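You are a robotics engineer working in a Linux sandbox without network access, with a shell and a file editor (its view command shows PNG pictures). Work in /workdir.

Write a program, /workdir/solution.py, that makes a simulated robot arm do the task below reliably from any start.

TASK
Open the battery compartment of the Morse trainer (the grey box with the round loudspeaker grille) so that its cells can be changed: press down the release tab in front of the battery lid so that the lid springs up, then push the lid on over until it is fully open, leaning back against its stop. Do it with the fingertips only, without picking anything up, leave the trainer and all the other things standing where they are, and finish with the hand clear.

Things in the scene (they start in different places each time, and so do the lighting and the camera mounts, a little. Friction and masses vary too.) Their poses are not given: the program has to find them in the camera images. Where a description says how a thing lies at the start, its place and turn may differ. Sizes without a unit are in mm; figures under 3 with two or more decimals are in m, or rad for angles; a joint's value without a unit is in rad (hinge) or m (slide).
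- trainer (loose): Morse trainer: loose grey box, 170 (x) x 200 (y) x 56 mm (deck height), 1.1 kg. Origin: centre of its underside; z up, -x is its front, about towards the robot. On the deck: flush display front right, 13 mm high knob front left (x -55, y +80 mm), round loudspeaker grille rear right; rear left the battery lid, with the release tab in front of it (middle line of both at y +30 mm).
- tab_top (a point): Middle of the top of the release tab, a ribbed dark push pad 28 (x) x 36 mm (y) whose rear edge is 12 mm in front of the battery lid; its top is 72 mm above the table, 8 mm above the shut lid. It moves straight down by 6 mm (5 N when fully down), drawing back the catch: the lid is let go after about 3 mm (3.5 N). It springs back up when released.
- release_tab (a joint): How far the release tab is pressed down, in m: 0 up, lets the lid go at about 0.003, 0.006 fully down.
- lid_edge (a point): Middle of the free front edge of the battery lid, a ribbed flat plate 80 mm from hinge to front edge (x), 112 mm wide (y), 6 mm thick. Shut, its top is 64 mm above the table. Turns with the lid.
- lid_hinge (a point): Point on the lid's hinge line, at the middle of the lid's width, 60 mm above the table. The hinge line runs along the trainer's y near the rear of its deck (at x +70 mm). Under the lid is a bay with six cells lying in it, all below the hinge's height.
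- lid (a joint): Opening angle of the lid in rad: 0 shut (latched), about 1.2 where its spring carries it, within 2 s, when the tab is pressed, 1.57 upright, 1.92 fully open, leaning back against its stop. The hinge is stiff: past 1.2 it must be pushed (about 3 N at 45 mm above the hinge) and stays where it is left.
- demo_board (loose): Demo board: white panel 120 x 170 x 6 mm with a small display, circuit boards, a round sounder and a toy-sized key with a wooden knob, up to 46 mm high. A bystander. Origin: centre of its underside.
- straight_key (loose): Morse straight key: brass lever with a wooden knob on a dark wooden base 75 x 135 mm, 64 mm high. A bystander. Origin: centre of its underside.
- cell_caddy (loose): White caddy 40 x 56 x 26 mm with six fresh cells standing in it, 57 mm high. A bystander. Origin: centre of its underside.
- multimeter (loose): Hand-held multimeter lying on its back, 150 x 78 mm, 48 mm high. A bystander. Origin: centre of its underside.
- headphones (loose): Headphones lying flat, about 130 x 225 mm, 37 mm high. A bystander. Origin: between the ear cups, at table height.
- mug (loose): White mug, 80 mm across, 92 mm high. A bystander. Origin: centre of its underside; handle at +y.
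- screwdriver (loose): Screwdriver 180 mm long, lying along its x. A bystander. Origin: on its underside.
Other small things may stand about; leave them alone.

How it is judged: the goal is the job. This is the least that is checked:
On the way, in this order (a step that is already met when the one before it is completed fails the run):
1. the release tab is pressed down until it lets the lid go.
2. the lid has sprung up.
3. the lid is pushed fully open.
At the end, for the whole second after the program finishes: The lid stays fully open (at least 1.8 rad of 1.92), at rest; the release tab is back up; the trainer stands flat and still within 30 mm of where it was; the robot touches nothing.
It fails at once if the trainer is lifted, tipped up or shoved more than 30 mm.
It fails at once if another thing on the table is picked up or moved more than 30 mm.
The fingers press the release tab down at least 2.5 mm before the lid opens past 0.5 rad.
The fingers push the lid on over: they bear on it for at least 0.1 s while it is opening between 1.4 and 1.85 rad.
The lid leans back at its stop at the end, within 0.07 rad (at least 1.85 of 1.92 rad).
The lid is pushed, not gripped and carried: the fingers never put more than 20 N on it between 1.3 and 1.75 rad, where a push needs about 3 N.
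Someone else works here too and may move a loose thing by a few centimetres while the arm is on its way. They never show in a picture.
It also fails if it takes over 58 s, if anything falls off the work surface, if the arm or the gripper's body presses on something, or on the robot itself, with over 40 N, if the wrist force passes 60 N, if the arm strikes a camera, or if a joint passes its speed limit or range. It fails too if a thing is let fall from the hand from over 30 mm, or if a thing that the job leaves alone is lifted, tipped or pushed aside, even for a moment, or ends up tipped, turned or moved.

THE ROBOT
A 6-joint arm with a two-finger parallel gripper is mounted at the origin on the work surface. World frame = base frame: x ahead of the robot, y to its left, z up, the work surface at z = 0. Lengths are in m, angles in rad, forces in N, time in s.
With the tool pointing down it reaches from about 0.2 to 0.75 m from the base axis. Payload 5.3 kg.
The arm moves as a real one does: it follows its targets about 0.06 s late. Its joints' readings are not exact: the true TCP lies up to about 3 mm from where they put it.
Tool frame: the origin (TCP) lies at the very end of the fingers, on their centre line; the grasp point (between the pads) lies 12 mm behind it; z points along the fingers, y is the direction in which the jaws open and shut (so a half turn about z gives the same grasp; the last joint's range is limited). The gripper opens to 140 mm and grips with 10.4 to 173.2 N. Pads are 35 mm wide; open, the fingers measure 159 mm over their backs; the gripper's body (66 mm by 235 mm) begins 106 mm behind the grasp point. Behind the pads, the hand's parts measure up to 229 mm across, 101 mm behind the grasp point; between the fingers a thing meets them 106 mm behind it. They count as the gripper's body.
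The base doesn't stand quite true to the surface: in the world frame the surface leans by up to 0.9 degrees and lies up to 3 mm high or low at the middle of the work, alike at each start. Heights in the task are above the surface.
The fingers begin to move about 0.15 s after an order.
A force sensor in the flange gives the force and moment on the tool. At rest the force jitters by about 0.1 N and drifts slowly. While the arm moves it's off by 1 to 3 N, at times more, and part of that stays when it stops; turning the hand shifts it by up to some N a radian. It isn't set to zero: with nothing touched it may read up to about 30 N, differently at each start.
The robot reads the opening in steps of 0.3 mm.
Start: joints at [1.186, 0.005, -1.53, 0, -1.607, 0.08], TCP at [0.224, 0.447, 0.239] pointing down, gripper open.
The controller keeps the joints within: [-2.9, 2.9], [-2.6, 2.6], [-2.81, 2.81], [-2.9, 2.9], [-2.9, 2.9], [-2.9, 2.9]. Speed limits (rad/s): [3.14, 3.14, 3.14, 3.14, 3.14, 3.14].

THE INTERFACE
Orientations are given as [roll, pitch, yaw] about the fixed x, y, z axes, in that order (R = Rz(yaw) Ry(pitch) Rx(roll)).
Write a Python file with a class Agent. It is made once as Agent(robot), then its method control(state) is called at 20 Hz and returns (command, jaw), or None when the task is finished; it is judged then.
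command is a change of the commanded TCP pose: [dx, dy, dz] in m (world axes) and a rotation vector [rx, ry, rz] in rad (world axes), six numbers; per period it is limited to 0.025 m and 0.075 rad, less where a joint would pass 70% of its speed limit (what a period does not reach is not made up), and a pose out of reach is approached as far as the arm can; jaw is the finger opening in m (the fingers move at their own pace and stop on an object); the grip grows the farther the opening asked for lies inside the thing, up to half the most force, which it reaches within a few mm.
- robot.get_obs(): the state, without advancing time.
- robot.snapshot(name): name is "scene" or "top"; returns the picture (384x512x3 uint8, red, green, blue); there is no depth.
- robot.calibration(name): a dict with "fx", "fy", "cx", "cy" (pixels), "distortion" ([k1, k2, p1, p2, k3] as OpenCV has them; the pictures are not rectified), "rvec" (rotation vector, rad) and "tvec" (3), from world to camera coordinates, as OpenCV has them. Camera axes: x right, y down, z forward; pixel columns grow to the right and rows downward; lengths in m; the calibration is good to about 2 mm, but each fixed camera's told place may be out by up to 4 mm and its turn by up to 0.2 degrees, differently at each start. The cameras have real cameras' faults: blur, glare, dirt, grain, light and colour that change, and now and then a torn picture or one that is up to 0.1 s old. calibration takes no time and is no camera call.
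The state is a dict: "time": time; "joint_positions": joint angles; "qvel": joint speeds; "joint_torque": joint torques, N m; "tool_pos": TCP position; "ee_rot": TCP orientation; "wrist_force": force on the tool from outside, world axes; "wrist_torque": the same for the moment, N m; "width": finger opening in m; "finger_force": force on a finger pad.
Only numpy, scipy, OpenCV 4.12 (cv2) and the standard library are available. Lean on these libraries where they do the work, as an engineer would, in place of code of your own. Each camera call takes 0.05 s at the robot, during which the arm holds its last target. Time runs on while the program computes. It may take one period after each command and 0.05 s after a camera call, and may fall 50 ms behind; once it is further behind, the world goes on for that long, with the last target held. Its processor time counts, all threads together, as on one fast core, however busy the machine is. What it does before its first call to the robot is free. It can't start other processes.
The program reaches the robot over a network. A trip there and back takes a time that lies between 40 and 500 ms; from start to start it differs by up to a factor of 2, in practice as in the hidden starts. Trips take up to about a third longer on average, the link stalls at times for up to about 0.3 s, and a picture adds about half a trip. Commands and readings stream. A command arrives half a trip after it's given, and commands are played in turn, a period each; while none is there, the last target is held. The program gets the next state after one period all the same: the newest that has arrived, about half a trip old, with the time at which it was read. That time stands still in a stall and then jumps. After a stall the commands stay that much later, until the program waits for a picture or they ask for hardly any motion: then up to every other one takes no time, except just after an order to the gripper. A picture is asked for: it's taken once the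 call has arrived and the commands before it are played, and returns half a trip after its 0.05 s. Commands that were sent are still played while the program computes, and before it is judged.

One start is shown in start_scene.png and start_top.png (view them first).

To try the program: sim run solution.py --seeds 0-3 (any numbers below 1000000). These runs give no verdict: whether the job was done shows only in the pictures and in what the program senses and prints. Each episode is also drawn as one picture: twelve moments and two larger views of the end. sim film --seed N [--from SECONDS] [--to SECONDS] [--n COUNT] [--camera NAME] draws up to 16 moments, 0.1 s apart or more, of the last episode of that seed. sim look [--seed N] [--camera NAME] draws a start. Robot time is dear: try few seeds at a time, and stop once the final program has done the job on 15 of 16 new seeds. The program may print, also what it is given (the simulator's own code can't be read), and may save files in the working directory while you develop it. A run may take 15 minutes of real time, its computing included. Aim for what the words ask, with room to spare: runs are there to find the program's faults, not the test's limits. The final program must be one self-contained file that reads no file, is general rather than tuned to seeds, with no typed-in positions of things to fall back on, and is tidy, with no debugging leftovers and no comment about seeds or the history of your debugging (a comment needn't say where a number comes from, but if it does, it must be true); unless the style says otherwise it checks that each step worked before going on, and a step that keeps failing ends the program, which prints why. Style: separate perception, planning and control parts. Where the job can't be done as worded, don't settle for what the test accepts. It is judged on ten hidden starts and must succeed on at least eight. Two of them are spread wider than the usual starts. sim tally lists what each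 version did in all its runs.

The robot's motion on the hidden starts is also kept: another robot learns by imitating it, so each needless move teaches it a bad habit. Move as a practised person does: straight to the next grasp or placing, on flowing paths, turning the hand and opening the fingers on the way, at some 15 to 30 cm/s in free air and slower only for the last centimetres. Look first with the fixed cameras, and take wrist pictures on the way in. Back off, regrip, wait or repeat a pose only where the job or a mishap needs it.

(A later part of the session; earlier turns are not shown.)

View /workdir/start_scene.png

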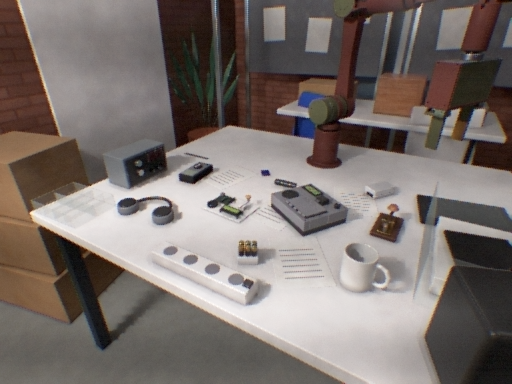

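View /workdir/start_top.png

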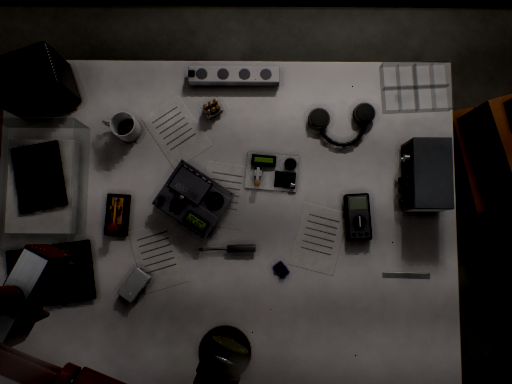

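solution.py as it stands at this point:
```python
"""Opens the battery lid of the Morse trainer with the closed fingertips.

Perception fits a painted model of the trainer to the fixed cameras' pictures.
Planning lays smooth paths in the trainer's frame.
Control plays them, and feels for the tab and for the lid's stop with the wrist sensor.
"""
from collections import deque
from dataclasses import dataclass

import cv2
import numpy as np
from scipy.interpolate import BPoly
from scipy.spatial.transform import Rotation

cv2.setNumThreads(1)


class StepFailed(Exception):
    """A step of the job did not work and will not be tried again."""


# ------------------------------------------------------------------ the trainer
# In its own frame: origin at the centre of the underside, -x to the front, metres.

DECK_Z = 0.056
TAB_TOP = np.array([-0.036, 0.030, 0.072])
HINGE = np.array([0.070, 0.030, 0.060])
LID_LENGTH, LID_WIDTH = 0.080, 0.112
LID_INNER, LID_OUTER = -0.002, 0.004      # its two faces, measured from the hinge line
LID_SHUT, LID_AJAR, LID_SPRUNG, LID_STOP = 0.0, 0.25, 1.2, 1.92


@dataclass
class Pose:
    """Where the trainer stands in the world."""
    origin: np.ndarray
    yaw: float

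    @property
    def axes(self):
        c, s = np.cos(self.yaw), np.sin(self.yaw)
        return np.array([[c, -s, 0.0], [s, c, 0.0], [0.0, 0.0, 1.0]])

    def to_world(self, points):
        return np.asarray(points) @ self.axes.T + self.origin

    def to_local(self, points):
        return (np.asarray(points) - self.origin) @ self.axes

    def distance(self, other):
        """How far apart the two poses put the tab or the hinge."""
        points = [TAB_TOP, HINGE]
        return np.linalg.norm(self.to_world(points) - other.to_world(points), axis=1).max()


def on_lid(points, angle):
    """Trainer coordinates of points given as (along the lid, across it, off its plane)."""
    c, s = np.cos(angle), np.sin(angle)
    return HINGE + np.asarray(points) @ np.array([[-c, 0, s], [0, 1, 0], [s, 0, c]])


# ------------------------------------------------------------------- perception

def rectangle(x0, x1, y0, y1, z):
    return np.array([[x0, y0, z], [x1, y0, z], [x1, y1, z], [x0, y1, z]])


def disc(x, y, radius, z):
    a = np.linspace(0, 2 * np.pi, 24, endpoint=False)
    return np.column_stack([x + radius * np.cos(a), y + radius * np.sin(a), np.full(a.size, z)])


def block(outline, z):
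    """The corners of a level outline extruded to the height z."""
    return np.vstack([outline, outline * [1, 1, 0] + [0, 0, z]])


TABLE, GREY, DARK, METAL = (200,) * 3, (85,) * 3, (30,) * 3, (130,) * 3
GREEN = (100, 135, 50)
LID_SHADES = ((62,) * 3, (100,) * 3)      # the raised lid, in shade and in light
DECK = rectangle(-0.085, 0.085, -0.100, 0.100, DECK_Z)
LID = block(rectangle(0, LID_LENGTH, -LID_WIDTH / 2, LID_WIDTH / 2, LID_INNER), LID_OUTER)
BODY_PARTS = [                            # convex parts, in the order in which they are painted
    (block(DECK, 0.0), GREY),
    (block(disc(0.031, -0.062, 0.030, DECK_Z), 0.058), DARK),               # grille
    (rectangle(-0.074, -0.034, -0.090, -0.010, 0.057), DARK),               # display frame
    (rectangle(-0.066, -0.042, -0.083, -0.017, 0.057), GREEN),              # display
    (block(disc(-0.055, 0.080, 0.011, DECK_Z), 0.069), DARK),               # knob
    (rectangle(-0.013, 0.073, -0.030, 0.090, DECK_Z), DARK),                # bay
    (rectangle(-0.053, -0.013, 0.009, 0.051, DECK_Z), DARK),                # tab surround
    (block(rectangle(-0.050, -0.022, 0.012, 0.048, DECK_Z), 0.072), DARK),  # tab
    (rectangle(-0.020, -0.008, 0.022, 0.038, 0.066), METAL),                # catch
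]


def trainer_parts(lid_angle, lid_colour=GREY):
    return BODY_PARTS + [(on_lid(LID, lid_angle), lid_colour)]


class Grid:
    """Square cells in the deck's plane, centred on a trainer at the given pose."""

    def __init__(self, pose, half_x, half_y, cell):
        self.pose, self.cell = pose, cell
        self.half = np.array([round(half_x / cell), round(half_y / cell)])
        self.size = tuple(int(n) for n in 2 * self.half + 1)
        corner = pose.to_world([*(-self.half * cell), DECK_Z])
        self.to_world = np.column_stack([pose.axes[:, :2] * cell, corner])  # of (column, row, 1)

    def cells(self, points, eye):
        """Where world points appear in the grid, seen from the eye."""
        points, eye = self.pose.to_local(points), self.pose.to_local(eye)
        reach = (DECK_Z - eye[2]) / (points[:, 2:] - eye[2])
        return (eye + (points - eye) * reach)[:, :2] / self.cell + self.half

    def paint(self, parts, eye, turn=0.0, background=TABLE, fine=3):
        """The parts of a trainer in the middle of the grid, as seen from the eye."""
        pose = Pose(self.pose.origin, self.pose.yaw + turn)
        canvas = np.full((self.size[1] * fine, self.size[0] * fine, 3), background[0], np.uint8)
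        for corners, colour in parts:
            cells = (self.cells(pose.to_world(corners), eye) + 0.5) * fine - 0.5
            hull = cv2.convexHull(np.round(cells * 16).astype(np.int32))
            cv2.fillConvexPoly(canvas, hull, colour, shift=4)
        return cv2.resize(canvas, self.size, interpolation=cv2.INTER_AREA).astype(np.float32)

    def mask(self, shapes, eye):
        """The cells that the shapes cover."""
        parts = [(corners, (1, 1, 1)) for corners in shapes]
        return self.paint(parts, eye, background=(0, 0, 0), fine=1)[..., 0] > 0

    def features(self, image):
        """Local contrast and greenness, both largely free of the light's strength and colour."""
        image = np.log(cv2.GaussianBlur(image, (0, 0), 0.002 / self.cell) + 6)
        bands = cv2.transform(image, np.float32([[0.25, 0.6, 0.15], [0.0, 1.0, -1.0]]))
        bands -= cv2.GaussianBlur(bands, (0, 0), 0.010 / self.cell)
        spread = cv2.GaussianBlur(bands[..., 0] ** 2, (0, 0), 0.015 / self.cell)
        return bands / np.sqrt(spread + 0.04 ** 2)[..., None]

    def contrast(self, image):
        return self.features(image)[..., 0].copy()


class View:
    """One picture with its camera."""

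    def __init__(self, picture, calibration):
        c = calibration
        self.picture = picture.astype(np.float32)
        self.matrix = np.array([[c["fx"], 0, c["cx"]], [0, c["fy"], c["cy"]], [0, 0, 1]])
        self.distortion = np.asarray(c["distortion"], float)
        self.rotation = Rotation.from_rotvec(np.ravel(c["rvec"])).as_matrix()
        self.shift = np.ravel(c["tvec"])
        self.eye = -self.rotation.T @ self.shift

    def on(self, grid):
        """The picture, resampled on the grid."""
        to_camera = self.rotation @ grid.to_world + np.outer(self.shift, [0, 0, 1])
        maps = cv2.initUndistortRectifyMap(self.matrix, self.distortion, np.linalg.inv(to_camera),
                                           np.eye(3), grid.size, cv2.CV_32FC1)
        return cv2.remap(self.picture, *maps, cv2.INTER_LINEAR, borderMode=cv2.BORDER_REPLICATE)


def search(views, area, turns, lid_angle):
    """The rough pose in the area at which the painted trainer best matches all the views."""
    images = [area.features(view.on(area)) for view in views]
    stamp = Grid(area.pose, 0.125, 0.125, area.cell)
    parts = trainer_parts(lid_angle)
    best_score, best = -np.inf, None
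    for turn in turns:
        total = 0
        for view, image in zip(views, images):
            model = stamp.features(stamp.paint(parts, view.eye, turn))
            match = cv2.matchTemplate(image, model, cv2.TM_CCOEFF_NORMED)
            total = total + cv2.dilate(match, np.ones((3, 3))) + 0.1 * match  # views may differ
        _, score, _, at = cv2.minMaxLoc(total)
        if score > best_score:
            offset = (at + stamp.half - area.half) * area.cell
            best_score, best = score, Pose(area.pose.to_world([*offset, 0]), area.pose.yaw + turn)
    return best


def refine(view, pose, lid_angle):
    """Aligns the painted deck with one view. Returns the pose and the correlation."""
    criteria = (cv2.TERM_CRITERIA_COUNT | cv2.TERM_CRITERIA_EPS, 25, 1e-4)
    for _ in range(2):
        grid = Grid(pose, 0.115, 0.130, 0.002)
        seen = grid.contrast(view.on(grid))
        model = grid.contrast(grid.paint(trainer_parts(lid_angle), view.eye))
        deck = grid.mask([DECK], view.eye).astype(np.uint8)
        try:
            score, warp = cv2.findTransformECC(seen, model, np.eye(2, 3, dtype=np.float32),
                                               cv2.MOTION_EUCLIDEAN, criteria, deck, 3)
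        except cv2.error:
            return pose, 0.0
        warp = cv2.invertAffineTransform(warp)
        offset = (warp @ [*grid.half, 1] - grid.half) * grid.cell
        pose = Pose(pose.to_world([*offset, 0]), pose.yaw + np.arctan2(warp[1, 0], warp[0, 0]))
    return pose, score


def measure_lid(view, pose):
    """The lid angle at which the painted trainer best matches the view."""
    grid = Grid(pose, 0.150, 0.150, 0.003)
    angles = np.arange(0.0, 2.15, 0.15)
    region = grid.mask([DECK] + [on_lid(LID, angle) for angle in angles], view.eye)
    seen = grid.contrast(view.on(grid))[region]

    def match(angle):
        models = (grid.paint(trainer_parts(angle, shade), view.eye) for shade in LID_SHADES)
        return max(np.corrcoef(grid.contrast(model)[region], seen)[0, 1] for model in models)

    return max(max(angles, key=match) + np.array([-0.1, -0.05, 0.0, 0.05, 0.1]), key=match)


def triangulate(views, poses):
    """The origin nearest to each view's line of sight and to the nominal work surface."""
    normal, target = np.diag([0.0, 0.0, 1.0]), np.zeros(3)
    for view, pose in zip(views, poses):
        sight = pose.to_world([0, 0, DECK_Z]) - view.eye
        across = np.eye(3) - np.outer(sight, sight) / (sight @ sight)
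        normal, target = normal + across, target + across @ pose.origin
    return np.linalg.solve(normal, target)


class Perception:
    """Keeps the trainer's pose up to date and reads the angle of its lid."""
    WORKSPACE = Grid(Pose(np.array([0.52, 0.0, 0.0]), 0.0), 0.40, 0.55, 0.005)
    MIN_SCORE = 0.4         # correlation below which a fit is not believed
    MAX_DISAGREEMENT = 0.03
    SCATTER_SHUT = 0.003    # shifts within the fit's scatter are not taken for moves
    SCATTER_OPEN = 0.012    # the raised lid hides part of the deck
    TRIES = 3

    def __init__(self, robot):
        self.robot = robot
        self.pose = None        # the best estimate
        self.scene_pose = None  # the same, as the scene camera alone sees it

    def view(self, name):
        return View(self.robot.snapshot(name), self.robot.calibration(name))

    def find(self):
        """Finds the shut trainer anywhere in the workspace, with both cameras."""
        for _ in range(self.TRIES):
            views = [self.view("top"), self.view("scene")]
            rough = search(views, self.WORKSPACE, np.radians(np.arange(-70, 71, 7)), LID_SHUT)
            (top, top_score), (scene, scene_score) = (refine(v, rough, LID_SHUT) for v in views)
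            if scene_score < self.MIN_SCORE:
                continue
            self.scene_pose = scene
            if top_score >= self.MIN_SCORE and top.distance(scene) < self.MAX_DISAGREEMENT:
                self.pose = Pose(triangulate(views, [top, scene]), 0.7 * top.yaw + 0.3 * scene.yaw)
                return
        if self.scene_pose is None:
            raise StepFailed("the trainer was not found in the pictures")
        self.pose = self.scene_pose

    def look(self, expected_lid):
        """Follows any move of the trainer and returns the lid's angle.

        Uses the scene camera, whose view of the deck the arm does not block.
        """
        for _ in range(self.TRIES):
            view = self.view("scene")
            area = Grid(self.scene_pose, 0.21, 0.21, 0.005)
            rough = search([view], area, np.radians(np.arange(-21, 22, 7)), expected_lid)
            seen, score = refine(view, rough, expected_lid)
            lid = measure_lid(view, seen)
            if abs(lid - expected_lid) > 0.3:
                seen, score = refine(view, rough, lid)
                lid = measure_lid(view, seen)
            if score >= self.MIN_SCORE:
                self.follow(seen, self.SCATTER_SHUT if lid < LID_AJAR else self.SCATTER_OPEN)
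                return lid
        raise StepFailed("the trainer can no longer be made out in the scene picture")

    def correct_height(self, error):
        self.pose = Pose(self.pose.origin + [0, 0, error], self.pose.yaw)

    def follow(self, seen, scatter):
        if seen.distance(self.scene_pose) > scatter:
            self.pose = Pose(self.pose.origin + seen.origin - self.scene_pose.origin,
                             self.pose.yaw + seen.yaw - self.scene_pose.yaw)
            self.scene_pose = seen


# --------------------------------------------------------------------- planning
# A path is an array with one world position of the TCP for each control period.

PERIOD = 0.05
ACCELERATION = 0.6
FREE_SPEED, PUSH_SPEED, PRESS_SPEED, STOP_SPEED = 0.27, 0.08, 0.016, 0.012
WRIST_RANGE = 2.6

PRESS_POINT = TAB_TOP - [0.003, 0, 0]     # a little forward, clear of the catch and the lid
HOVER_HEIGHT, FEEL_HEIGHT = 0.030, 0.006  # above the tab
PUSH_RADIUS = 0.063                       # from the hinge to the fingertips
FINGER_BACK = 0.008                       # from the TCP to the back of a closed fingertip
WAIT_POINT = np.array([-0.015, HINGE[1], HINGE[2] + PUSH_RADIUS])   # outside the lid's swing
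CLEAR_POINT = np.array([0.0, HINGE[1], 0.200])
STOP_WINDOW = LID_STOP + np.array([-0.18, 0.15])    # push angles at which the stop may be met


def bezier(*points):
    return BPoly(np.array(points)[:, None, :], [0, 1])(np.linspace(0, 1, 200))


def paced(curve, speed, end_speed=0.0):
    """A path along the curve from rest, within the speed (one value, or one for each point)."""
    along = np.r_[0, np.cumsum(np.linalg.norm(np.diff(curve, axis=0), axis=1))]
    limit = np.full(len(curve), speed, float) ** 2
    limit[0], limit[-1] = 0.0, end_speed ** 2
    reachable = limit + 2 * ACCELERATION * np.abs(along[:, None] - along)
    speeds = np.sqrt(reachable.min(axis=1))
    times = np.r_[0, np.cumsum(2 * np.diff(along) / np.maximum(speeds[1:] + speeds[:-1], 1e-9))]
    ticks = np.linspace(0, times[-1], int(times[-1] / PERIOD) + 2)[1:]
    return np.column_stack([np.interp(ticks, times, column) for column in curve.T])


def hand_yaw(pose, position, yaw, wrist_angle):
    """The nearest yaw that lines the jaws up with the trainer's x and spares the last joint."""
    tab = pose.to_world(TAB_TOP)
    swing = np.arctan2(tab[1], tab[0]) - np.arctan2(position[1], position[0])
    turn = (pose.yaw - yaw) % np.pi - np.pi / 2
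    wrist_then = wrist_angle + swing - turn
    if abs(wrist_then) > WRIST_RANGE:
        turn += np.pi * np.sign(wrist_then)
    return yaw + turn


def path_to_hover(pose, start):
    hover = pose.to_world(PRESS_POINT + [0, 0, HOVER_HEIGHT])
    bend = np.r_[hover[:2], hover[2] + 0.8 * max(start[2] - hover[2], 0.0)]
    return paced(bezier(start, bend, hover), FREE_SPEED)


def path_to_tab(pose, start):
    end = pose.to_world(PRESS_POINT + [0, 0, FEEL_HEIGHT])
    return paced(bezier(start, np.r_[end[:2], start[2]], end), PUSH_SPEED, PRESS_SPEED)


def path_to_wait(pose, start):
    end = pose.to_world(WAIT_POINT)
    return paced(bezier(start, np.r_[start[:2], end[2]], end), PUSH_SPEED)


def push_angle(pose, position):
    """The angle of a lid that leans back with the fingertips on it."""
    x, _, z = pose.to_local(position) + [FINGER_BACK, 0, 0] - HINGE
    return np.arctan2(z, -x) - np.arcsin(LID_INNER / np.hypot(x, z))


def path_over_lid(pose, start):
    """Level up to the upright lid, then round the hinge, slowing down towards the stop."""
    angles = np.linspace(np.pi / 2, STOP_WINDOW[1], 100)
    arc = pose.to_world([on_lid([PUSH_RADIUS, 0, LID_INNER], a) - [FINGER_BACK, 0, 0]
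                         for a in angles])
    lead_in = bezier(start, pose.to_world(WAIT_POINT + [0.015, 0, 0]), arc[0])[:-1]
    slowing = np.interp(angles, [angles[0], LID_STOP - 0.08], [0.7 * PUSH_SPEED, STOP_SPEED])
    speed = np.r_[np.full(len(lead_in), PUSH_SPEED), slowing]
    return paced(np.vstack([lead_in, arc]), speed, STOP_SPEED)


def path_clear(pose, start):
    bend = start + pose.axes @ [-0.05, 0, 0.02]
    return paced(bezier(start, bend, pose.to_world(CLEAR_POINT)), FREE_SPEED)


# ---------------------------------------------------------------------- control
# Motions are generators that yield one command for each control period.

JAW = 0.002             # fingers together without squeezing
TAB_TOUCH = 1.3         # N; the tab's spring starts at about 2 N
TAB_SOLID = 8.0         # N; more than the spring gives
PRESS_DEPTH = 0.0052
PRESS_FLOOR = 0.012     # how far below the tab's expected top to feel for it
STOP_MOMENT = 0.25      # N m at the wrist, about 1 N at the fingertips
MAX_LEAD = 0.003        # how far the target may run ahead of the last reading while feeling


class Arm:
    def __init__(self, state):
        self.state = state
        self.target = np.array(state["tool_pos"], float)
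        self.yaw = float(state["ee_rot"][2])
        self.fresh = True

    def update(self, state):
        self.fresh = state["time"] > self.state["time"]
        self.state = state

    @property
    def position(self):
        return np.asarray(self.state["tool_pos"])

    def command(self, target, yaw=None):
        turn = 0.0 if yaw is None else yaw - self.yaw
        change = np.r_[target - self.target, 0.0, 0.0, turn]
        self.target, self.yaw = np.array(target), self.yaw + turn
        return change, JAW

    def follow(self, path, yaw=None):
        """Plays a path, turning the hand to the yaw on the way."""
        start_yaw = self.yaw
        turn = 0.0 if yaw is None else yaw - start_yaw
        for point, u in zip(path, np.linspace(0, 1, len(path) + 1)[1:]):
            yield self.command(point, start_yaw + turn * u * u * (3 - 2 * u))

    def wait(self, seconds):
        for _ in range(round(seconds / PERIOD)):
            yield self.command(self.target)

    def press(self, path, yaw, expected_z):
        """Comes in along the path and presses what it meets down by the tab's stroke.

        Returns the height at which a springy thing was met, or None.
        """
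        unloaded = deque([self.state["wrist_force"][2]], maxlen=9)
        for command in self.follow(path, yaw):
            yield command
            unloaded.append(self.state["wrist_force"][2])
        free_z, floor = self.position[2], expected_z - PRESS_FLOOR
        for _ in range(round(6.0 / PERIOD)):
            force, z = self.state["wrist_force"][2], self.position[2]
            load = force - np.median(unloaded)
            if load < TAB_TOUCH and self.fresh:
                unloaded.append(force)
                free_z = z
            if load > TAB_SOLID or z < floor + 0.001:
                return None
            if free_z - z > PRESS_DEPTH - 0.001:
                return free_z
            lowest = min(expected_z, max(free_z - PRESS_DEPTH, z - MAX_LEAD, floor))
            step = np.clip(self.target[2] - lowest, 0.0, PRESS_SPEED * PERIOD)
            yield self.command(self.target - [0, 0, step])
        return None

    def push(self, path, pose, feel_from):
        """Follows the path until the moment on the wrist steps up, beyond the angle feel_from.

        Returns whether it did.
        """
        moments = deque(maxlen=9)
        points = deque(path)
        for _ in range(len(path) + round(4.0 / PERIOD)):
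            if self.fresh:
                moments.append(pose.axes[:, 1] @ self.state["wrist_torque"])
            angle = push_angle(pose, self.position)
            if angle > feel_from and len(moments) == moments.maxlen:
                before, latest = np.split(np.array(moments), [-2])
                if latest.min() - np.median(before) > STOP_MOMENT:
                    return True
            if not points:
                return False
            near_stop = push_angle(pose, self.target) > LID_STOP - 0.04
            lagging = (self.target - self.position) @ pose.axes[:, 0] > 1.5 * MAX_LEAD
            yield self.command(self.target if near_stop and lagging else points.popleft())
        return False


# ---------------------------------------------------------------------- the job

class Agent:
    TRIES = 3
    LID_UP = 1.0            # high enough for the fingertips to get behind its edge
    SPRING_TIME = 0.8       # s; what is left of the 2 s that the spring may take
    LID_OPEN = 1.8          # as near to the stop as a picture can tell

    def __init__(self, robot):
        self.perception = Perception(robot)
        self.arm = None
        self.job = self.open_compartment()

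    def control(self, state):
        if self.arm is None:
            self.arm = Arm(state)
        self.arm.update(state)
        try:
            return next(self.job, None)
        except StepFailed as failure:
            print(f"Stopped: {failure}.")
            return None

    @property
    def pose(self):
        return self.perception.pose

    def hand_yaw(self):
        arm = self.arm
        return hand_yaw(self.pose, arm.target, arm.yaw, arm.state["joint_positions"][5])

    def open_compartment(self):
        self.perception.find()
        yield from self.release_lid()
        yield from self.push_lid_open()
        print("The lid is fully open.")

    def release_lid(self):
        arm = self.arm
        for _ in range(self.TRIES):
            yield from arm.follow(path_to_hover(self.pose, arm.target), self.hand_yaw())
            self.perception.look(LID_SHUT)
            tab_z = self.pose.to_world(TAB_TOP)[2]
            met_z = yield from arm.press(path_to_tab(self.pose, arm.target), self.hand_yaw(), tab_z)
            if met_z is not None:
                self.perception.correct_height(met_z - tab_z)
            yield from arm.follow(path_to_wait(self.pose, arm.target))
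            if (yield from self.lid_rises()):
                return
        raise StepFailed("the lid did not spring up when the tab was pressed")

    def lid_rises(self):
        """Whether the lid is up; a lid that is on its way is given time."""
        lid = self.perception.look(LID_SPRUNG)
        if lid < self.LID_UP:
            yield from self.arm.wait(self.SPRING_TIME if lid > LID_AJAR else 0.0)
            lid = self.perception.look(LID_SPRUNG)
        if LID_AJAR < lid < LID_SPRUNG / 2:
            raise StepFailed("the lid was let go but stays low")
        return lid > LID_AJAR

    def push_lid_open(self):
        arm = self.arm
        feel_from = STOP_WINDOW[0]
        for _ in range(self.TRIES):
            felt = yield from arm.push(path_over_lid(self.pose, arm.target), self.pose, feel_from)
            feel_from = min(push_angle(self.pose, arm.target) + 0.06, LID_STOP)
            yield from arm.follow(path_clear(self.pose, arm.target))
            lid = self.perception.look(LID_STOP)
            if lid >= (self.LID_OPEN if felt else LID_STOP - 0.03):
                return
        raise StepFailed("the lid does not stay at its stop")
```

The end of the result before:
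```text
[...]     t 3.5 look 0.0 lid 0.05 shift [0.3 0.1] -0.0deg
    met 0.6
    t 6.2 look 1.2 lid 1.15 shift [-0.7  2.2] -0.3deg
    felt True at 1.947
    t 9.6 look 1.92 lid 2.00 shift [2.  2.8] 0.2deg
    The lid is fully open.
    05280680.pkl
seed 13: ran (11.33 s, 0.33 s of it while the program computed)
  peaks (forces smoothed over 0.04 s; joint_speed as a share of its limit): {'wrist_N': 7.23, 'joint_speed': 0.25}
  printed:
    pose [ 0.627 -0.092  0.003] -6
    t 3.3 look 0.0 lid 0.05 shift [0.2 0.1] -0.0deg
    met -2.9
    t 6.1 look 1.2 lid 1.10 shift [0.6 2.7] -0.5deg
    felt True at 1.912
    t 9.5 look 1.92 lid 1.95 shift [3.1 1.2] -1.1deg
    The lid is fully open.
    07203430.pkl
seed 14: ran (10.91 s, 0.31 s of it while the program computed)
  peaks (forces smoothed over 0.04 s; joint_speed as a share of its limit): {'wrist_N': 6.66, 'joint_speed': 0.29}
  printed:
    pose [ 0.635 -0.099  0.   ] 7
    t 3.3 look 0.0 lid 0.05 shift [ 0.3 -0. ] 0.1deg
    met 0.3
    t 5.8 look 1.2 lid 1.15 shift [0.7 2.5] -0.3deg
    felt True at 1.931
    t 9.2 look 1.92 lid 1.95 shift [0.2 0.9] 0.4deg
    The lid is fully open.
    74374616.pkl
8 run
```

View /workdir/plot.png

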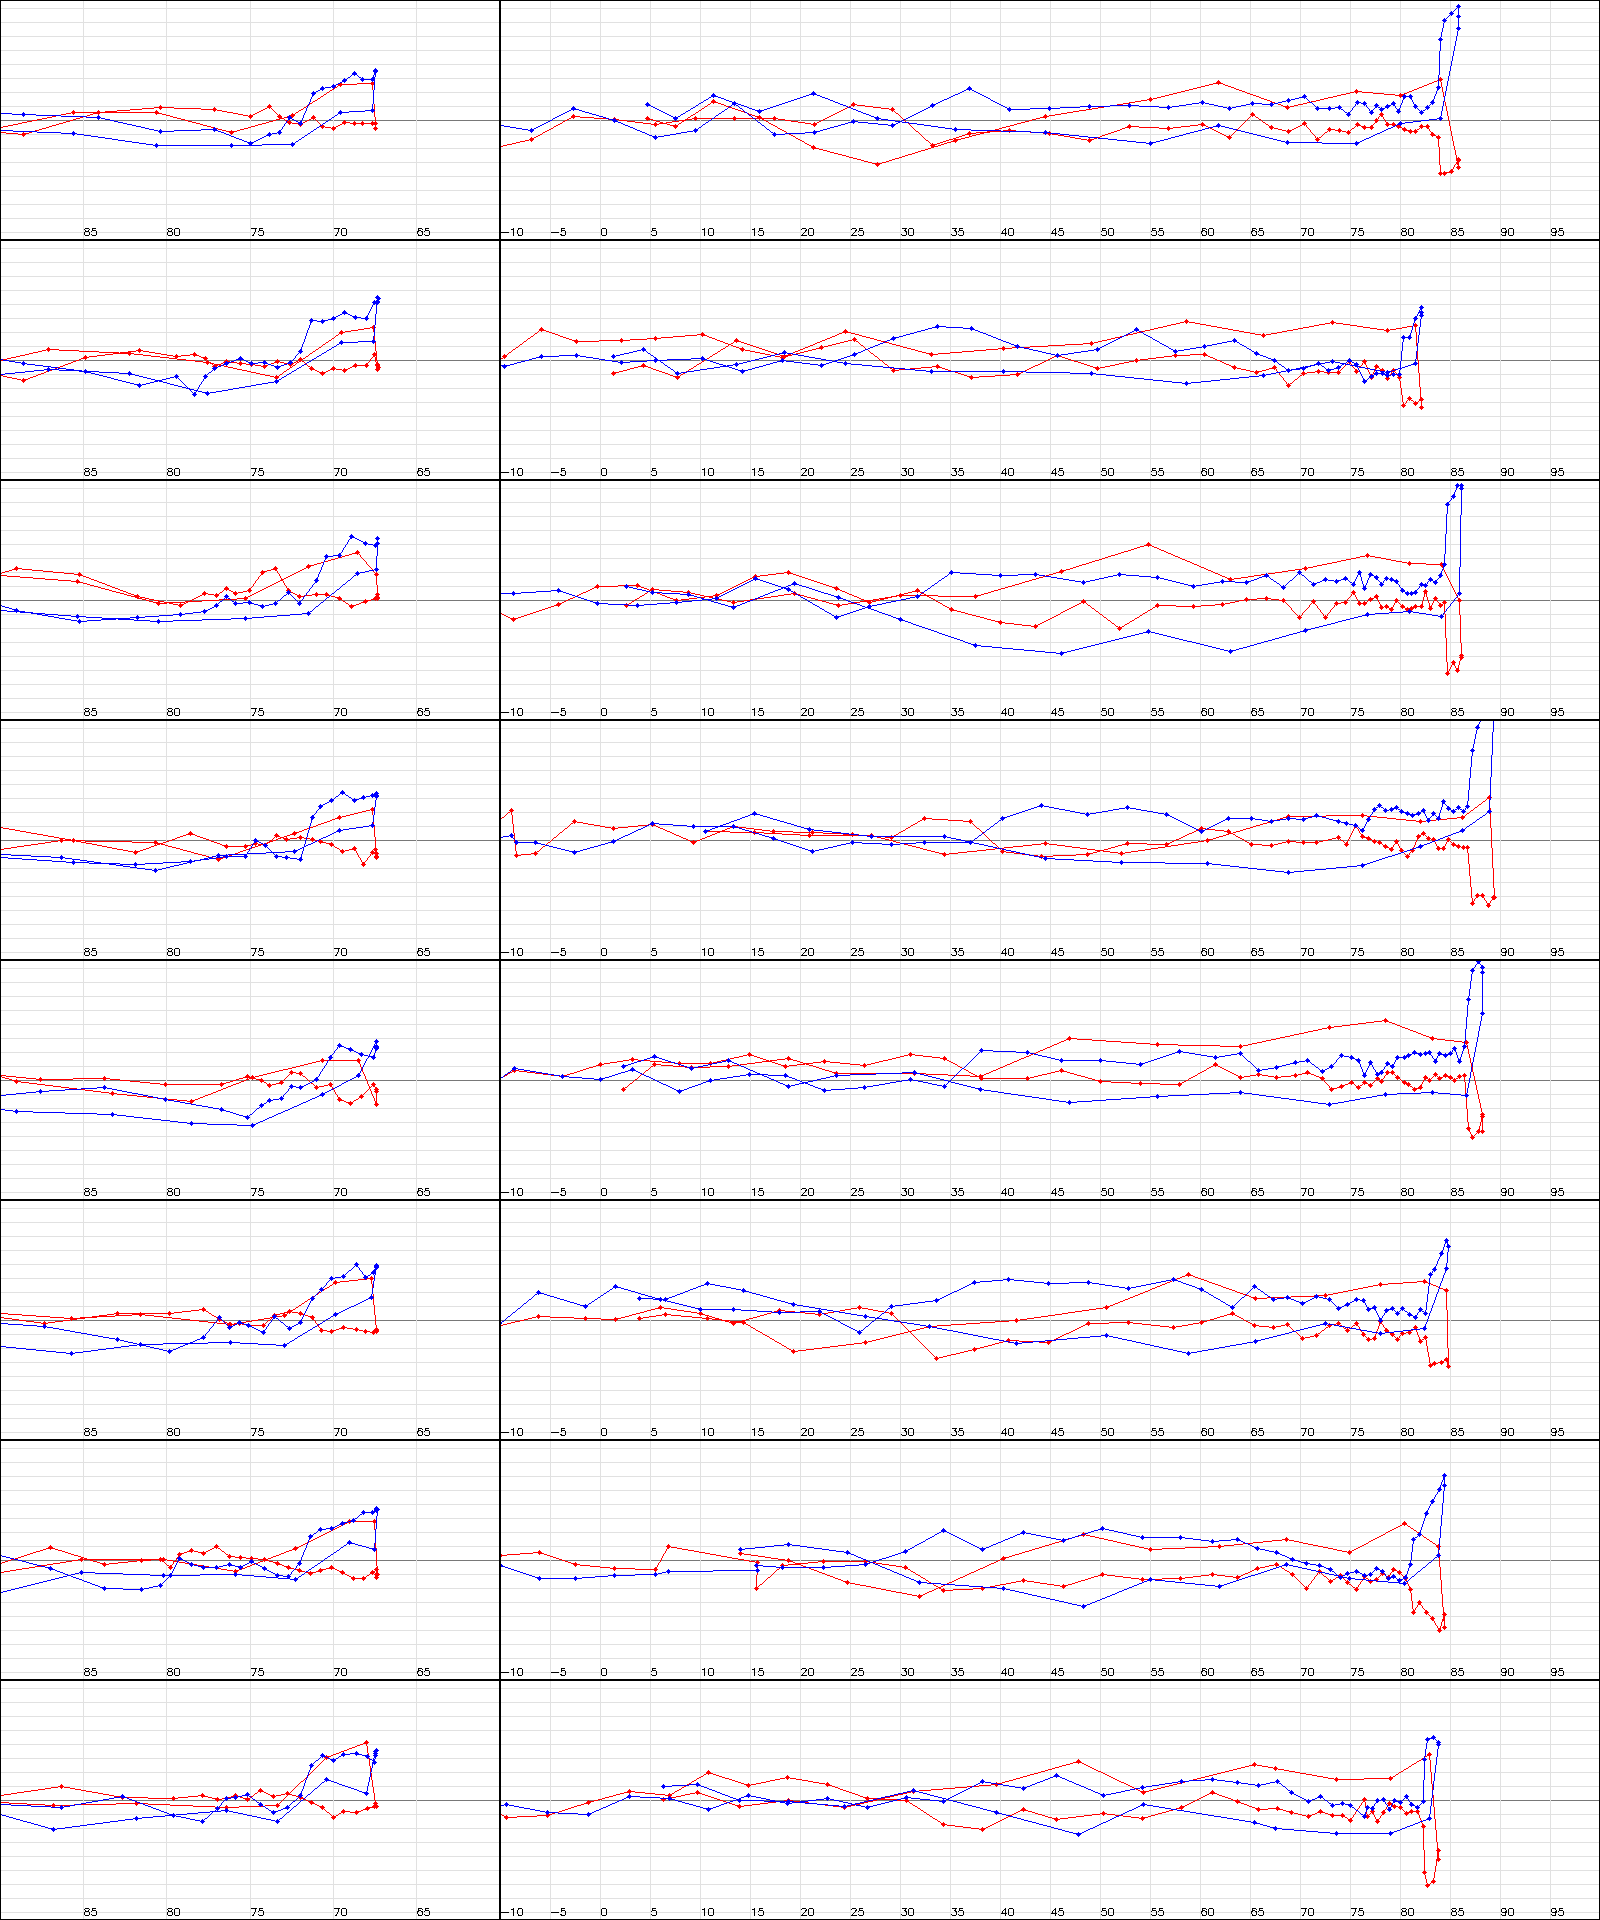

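```bash
cd /workdir; cat > t6.py <<'E'
from solution import *
import pickle,glob,sys
np.set_printoptions(precision=1,suppress=True,floatmode='fixed',linewidth=250,sign=' ')
for f in sorted(glob.glob('data/e_*'))[int(sys.argv[1]):]:
    d=pickle.load(open(f,'rb'));P=Pose(*d['pose'])
    rest=[st for ph,n,im,st in d['pics'] if ph=='hover'][0]['wrist_force'][2]
    L=[st for ph,st,c in d['log'] if ph=='press'];f0=L[0]['wrist_force'][2]
    print('z',np.array([P.to_local(s['tool_pos'])[2]*1e3-72 for s in L]));print('F',np.array([s['wrist_force'][2]-f0 for s in L]),'%.1f'%(rest-f0))
print()
for f in sorted(glob.glob('data/e_*'))[int(sys.argv[1]):]:
    d=pickle.load(open(f,'rb'));P=Pose(*d['pose'])
    M=np.array([st['wrist_torque']@P.axes[:,1] for ph,st,c in d['log'] if ph=='push']);print(((M[-30:]-M[0])*10))
E
python3 t6.py 7
```

```text
z [27.0 27.1 26.7 25.9 23.3 19.8 16.6 12.1  8.3  5.1  3.0  1.8  1.2  0.7  0.0 -0.8 -1.3 -2.0 -2.7 -3.3 -3.8 -4.4]
F [ 0.0  0.2 -0.0  0.1 -0.6  0.6  0.5  0.2 -0.7 -0.6 -1.6 -1.0 -0.8  0.2 -0.2  2.0  2.3  2.5  2.9  3.4  2.9  3.0] -0.9
z [32.2 32.1 31.7 30.4 27.4 24.4 19.8 16.6 12.9  9.6  7.4  6.3  5.7  5.1  4.4  3.6  2.9  2.1  1.4  0.6  0.0 -0.7 -1.4 -2.0 -2.6 -3.3 -4.0 -4.5]
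F [ 0.0  0.7  1.0  1.5  0.4 -0.3  1.0  0.5  0.0 -1.0 -0.4 -1.7 -0.4  0.2  0.5  0.9  0.5  0.6  0.3  0.6  1.4  3.6  3.6  3.8  4.2  3.8  3.7  4.9] -0.4
z [31.2 31.0 30.2 28.1 24.8 21.0 17.0 13.2  9.7  7.2  5.8  5.0  4.4  3.9  3.0  2.3  1.5  0.7  0.0 -1.0 -1.6 -2.3 -3.1 -3.9 -4.5]
F [ 0.0 -0.3  0.7  1.3  2.3  1.0 -0.3 -1.1 -0.8 -0.6 -0.4  0.1  0.7  0.2  0.3  0.0  0.2  1.0  0.2  1.8  3.5  3.6  5.0  4.5  4.3] -0.6
z [29.0 28.9 28.5 27.1 24.4 21.2 18.1 13.6  9.9  6.6  4.4  3.3  2.7  2.1  1.4  0.8  0.0 -0.8 -1.2 -1.9 -2.6 -3.3 -3.8 -4.3]
F [ 0.0  0.5  1.8  1.4  0.3  0.8 -0.3 -0.7 -0.9 -0.7 -0.3 -0.2  0.8  0.5 -0.2 -0.3 -0.5  2.5  3.3  3.7  4.3  3.8  3.9  4.1] -0.1
z [28.4 28.2 27.6 25.6 23.2 18.9 15.6 11.7  8.0  4.7  3.2  2.3  1.8  1.1  0.5  0.0 -1.0 -1.8 -2.3 -3.0 -3.7 -4.4]
F [ 0.0  0.3  1.4  1.8  1.8 -0.3  0.0  0.3 -0.5 -1.2 -1.8 -1.0 -0.6 -0.5  0.4  0.4  0.9  2.5  3.3  3.1  2.7  2.5] -0.6
z [31.4 31.1 30.5 28.8 26.7 23.2 19.3 15.3 10.9  7.8  5.8  4.8  4.2  3.6  3.1  2.2  1.5  0.6  0.0 -0.7 -1.3 -1.9 -2.6 -3.4 -3.9 -4.4]
F [ 0.0  0.7  1.6  2.2  2.2  0.9  1.0  0.7 -0.2 -1.1 -0.1  1.3  0.6  0.9  0.7  0.2  1.4  0.5  0.9  2.6  3.3  4.1  4.2  5.1  4.2  4.5] -0.3
z [35.0 34.6 34.0 32.5 29.8 26.1 22.1 18.6 15.0 11.7  9.5  8.4  7.8  7.2  6.5  5.8  5.0  4.2  3.5  2.9  2.1  1.4  0.7  0.0 -0.6 -1.2 -1.9 -2.5 -3.2 -3.8 -4.4]
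F [ 0.0  0.5 -0.1  1.7  0.8 -1.1 -1.0  1.0 -0.1 -1.5 -1.6 -1.3 -0.6  0.6  0.2 -0.0 -0.0  0.2 -0.0  0.4 -0.1 -0.6 -0.7  0.3  2.2  2.7  2.8  3.1  3.3  3.9  3.9] -0.3
z [31.9 31.5 30.8 29.0 26.1 22.3 18.2 14.3 10.6  7.6  5.9  4.9  4.4  3.9  3.1  2.4  1.6  0.8  0.0 -0.7 -1.3 -2.0 -2.6 -3.4 -4.1 -4.5]
F [ 0.0 -0.1 -0.4  0.4  0.6 -0.4 -0.3 -0.6  0.2 -1.1 -1.5 -0.6  0.1  0.1  0.4 -0.3 -0.9 -0.5  0.3  2.4  3.2  2.8  3.2  3.3  3.1  2.7] -0.3

[  3.0   3.2   2.7   2.2   2.3   2.2   3.1   3.0   2.9   2.8   2.6   2.6   2.6   2.4   2.3   2.3   2.3   2.4   2.5   2.3   2.4   2.4   2.4   2.3   2.3   2.3   2.4   3.5  10.6  10.5]
[-0.2 -0.0  3.4  3.5  3.3  3.2  3.2  3.1  3.2  2.7  2.2  3.7  3.8  4.0  4.0  4.3  4.3  4.2  4.3  4.3  4.3  4.2  4.2  4.3  4.5  4.3  4.5  4.8  8.9  9.2]
[  2.3   2.3   2.7   2.9   3.0   2.6   2.8   2.6   2.4   2.2   2.4   2.3   2.2   2.2   2.3   2.2   2.2   2.1   2.3   2.3   2.3   2.1   2.2   2.1   2.1   2.1   2.2   3.7  15.1  13.7]
[  2.0   2.2   2.9   2.8   2.8   2.5   2.6   2.6   2.6   2.4   2.1   2.1   2.2   2.2   2.2   2.3   2.2   2.2   2.3   2.6   2.6   2.5   2.3   2.3   2.4   2.4   2.3   2.3   2.5  11.8]
[  2.1   2.7   2.8   2.6   2.6   2.5   2.3   2.2   2.2   2.2   2.1   2.2   2.4   2.2   2.4   2.3   2.4   2.3   2.2   2.3   2.3   2.3   2.3   2.3   2.2   2.3   2.3   2.3  12.4  14.0]
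[ 3.2  2.8  3.0  2.7  2.2  1.9  1.9  2.9  2.4  2.6  2.3  2.7  2.7  2.7  2.6  2.8  2.5  2.4  2.4  2.7  2.7  2.6  2.3  3.0  2.8  3.2  2.7  2.8  7.2  8.3]
[-0.3  1.9  3.8  3.6  3.5  3.2  3.1  3.3  2.6  2.2  3.3  3.4  3.5  3.5  3.6  3.7  3.9  4.0  4.1  4.3  4.1  4.1  4.2  4.3  4.4  4.5  4.6  4.7  8.4 10.6]
[  3.6   3.3   3.3   3.0   2.9   2.4   2.1   2.1   3.1   2.9   2.8   2.7   2.9   2.8   2.8   2.9   2.9   2.1   3.0   3.4   3.3   3.5   3.6   3.9   3.9   4.0   4.1   4.2   6.9  13.0]
```

```bash
cd /workdir; python3 - <<'E'
s=open('solution.py').read()
def rep(a,b):
    global s
    assert s.count(a)==1,a
    s=s.replace(a,b)
rep('''        unloaded = deque([self.state["wrist_force"][2]], maxlen=9)
        for command in self.follow(path, yaw):
            yield command
            unloaded.append(self.state["wrist_force"][2])
''','''        readings = []
        for command in self.follow(path, yaw):
            yield command
            readings.append(self.state["wrist_force"][2])
        unloaded = deque(readings[:2] * 3, maxlen=9)    # the first two are read before it moves
''')
rep('''            if free_z - z > PRESS_DEPTH - 0.001:
                return free_z
''','''            if free_z - z > PRESS_DEPTH - 0.001:
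                if load > TAB_PRESSED:
                    return free_z
                unloaded.extend([force] * 5)            # too weak for the tab: the sensor drifted
                free_z = z
''')
rep("TAB_SOLID = 8.0 ","TAB_PRESSED = 2.2       # N; it gives 3.5 N and more once the lid is let go\nTAB_SOLID = 8.0 ")
rep("PRESS_DEPTH = 0.0052","PRESS_DEPTH = 0.0057")
rep("FINGER_BACK = 0.008 ","FINGER_BACK = 0.0065")
rep("np.array([-0.18, 0.15]) ","np.array([-0.18, 0.20]) ")
rep('''            if met_z is not None:
                self.perception.correct_height(met_z - tab_z)
            yield from arm.follow(path_to_wait(self.pose, arm.target))
            if (yield from self.lid_rises()):
''','''            yield from arm.follow(path_to_wait(self.pose, arm.target))
            if (yield from self.lid_rises()):
                if met_z is not None:
                    self.perception.correct_height(met_z - tab_z)
''')
rep("        points = deque(path)\n","        points = deque([*path] + [path[-1]] * 4)        # the last readings arrive late\n")
open('solution.py','w').write(s)
E
cat > t7.py <<'E'
from solution import *
import pickle,glob,sys
O=[]
for f in sorted(glob.glob('data/e_*'))[int(sys.argv[1]):]:
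    d=pickle.load(open(f,'rb'));I=[im.astype('f') for ph,n,im,st in d['pics'] if n=='scene']
    a,b=[np.log(cv2.GaussianBlur(i.mean(2),(0,0),1)+10) for i in(I[0],I[-1])]
    O.append(np.clip(128+(b-a)*250,0,255)[130:330,70:470])
O+=[O[0]*0]*(-len(O)%4)
cv2.imwrite('z.png',np.vstack([np.hstack(O[i:i+4]) for i in range(0,len(O),4)]).astype('u1'))
E
python3 t7.py 0
```

View /workdir/z.png

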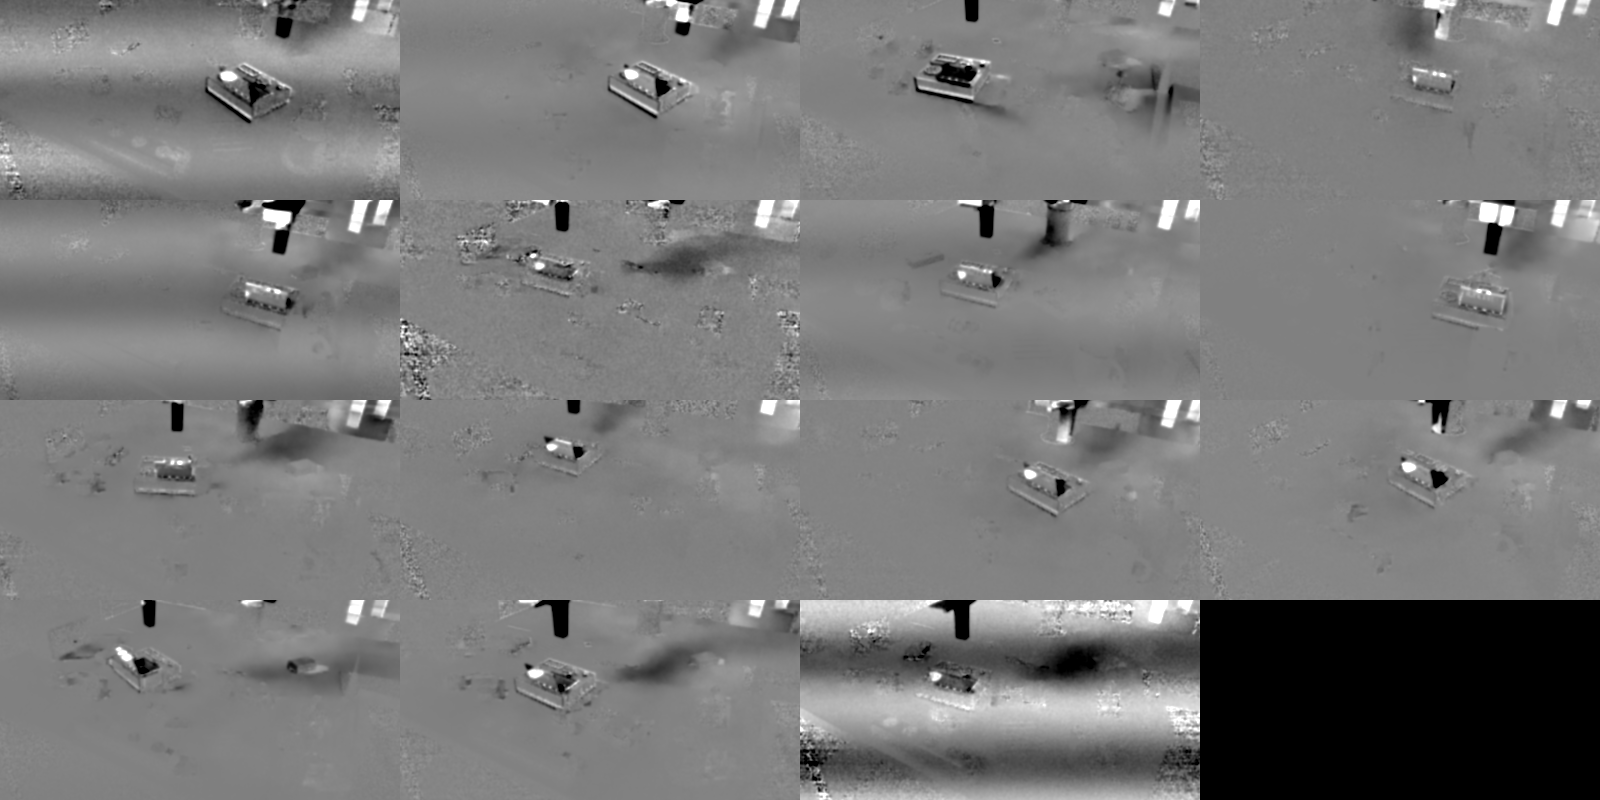

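```bash
cd /workdir; sed -i 's|    lead_in = bezier(start, pose.to_world(WAIT_POINT + \[0.015, 0, 0\]), arc\[0\])\[:-1\]|    bend = pose.to_world(WAIT_POINT + [0.015, 0, 0])\n    lead_in = bezier(start, bend, bend, arc[0])[:-1]|' solution.py
cat > fault.py <<'E'

_B=Agent
def nudge(pc,d,a):
    d=pc.pose.axes@d
    pc.pose=Pose(pc.pose.origin+d,pc.pose.yaw+a);pc.scene_pose=Pose(pc.scene_pose.origin+d,pc.scene_pose.yaw+a)
class Agent(_B):
    def __init__(s,r):
        super().__init__(r);pc=s.perception;fi=pc.find;lk=pc.look;n=[0]
        def find():
            fi()
            if 'A' in F: nudge(pc,[.035,-.035,0],.2)
        def look(e):
            l=lk(e);n[0]+=1
            if 'B' in F and n[0]==1: nudge(pc,[.04,0,0],0)
            return l
        pc.find=find;pc.look=look
        pu=Arm.push;m=[0]
        def push(a,path,pose,ff):
            m[0]+=1
            if m[0]==1 and EARLY:
                yield from a.follow([p for p in path if push_angle(pose,p)<EARLY]);yield from a.wait(.15);return True
            return (yield from pu(a,path,pose,ff))
        Arm.push=push
E
mk(){ (cat solution.py dbg_tail.py; echo "F='$2';EARLY=$3"; cat fault.py) > $1; }; mk fA.py A 1.7; mk fB.py B 1.78
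sim run fA.py --seeds 15-16| grep -v drawn; sim run fB.py --seeds 17-18| grep -v drawn
```

```text
seed 15: ran (14.0 s, 0.38 s of it while the program computed)
  peaks (forces smoothed over 0.04 s; joint_speed as a share of its limit): {'wrist_N': 4.94, 'joint_speed': 0.31}
  printed:
    pose [0.586 0.124 0.   ] 10
    t 2.7 look 0.0 lid 0.00 shift [-26.8  41.2] -11.5deg
    met 2.1
    t 6.4 look 1.2 lid 1.30 shift [0.3 0.4] -0.0deg
    felt True at 1.566
    t 8.8 look 1.92 lid 1.75 shift [-1.4  1. ] 0.2deg
    felt True at 1.768
    t 12.2 look 1.92 lid 1.85 shift [-1.2  0.4] 0.6deg
    The lid is fully open.
    44800616.pkl
seed 16: ran (17.29 s, 0.44 s of it while the program computed)
  peaks (forces smoothed over 0.04 s; joint_speed as a share of its limit): {'wrist_N': 6.13, 'joint_speed': 0.34}
  printed:
    pose [ 0.482 -0.178 -0.003] 13
    t 3.4 look 0.0 lid 0.05 shift [-27.1  41.4] -11.5deg
    met 3.7
    t 6.6 look 1.2 lid 1.20 shift [0.5 1.6] -0.2deg
    felt True at 1.666
    t 9.0 look 1.92 lid 1.70 shift [-0.7  1.5] 0.6deg
    felt True at 1.763
    t 12.1 look 1.92 lid 1.80 shift [-1.3  1.3] -0.3deg
    felt True at 1.847
    t 15.6 look 1.92 lid 1.85 shift [-1.5  0.7] 0.3deg
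    The lid is fully open.
    90331025.pkl
2 run
seed 17: ran (17.45 s, 0.6 s of it while the program computed)
  peaks (forces smoothed over 0.04 s; joint_speed as a share of its limit): {'wrist_N': 19.15, 'joint_speed': 0.27}
  printed:
    pose [ 0.599  0.135 -0.   ] 1
    t 2.6 look 0.0 lid 0.00 shift [ 0.3 -0. ] -0.0deg
    met None
    t 5.4 look 1.2 lid 0.00 shift [-39.7  -0.3] -0.0deg
    t 5.4 look 1.2 lid 0.00 shift [-0.1 -0. ] -0.0deg
    t 6.5 look 0.0 lid 0.00 shift [-0.1 -0.1] 0.0deg
    met 3.1
    t 8.9 look 1.2 lid 1.05 shift [-0.9  0.1] 0.7deg
    felt True at 1.767
    t 11.5 look 1.92 lid 1.70 shift [-0.7  0.9] 0.4deg
    felt True at 1.989
    t 15.7 look 1.92 lid 1.95 shift [-0.   0.6] -0.1deg
    The lid is fully open.
    30050978.pkl
seed 18: ran (18.82 s, 0.63 s of it while the program computed)
  peaks (forces smoothed over 0.04 s; joint_speed as a share of its limit): {'wrist_N': 20.96, 'joint_speed': 0.21}
  printed:
    pose [ 0.504 -0.1   -0.001] -30
    t 3.1 look 0.0 lid 0.05 shift [0.2 0.1] -0.1deg
    met None
    t 6.6 look 1.2 lid 0.05 shift [-39.6   0.4] -0.2deg
    t 6.6 look 1.2 lid 0.05 shift [0.1 0.2] -0.3deg
    t 7.8 look 0.0 lid 0.05 shift [-0.1 -0.7] 0.2deg
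    met 1.6
    t 10.4 look 1.2 lid 1.10 shift [-1.3 -0.3] 0.1deg
    felt True at 1.762
    t 13.0 look 1.92 lid 1.80 shift [-1.6  0. ] 0.3deg
    felt True at 1.917
    t 17.0 look 1.92 lid 1.95 shift [2.6 0.9] -0.1deg
    The lid is fully open.
    28639754.pkl
2 run
```

```bash
cd /workdir; python3 - <<'E'
s=open('solution.py').read()
def rep(a,b):
    global s
    assert s.count(a)==1,a
    s=s.replace(a,b)
a=s.index("    def push(self, path, pose, feel_from):");b=s.index("            if not points:")
s=s[:a]+'''    def push(self, path, pose):
        """Follows the path until the wrist feels the lid's stop. Returns whether it did."""
        moments = []
        points = deque([*path] + [path[-1]] * 4)        # the last readings arrive late
        for _ in range(len(path) + round(4.0 / PERIOD)):
            if self.fresh:
                moments.append(pose.axes[:, 1] @ self.state["wrist_torque"])
            if push_angle(pose, self.position) > STOP_WINDOW[0] and len(moments) > 9:
                unloaded, turning = np.median(moments[:5]), np.median(moments[-9:-2])
                if min(moments[-2:]) > max(unloaded + STOP_MOMENT, turning + STOP_STEP):
                    return True
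'''+s[b:]
rep("STOP_MOMENT = 0.25      # N m at the wrist, about 1 N at the fingertips","STOP_MOMENT = 0.6       # N m at the wrist; more than turning the hinge takes\nSTOP_STEP = 0.25        # N m; the least sudden rise at the stop")
rep("        feel_from = STOP_WINDOW[0]\n","")
rep(", self.pose, feel_from)",", self.pose)")
rep("            feel_from = min(push_angle(self.pose, arm.target) + 0.06, LID_STOP)\n","")
rep("LID_OPEN = 1.8          #","LID_OPEN = 1.83         #")
open('solution.py','w').write(s)
E
sed -i 's/,pose,ff)/,pose)/' fault.py
mk(){ (cat solution.py dbg_tail.py; echo "F='$2';EARLY=$3"; cat fault.py) > $1; }; mk fA.py A 1.72
sim run fA.py --seeds 15-16| grep -v drawn; python3 t6.py -2 | tail -2
```

```text
seed 15: ran (14.84 s, 0.38 s of it while the program computed)
  peaks (forces smoothed over 0.04 s; joint_speed as a share of its limit): {'wrist_N': 8.36, 'joint_speed': 0.31}
  printed:
    pose [0.586 0.124 0.   ] 10
    t 2.7 look 0.0 lid 0.00 shift [-26.8  41.2] -11.5deg
    met 2.1
    t 6.4 look 1.2 lid 1.30 shift [0.3 0.4] -0.0deg
    felt True at 1.611
    t 8.8 look 1.92 lid 1.75 shift [-1.2  0.6] 0.4deg
    felt True at 1.938
    t 13.1 look 1.92 lid 1.95 shift [1.6 0.6] -0.8deg
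    The lid is fully open.
    86125432.pkl
seed 16: ran (14.95 s, 0.38 s of it while the program computed)
  peaks (forces smoothed over 0.04 s; joint_speed as a share of its limit): {'wrist_N': 8.14, 'joint_speed': 0.34}
  printed:
    pose [ 0.482 -0.178 -0.003] 13
    t 3.4 look 0.0 lid 0.05 shift [-27.1  41.4] -11.5deg
    met 3.7
    t 6.6 look 1.2 lid 1.20 shift [0.5 1.6] -0.2deg
    felt True at 1.682
    t 9.1 look 1.92 lid 1.75 shift [-0.6  1.5] 0.3deg
    felt True at 1.967
    t 13.3 look 1.92 lid 1.95 shift [0.2 0.6] 0.5deg
    The lid is fully open.
    68359621.pkl
2 run
[-0.2 -0.3 -0.3 -0.4 -1.1 -0.8 -0.8 -0.8 -1.3  0.9  0.5  3.3  3.2  3.1  2.8  2.9  2.8  2.7  2.8  2.9  2.9  3.0  3.1  2.9  2.9  2.9  2.8  2.9  8.9 10.2]
[ 0.1 -0.1 -0.9 -0.6 -0.5 -0.1 -0.8  3.0  3.0  2.8  2.9  2.7  2.8  2.6  2.4  2.5  2.4  2.7  2.2  2.1  2.2  2.2  2.3  2.3  2.5  2.3  2.1  2.3  9.0 10.3]
```

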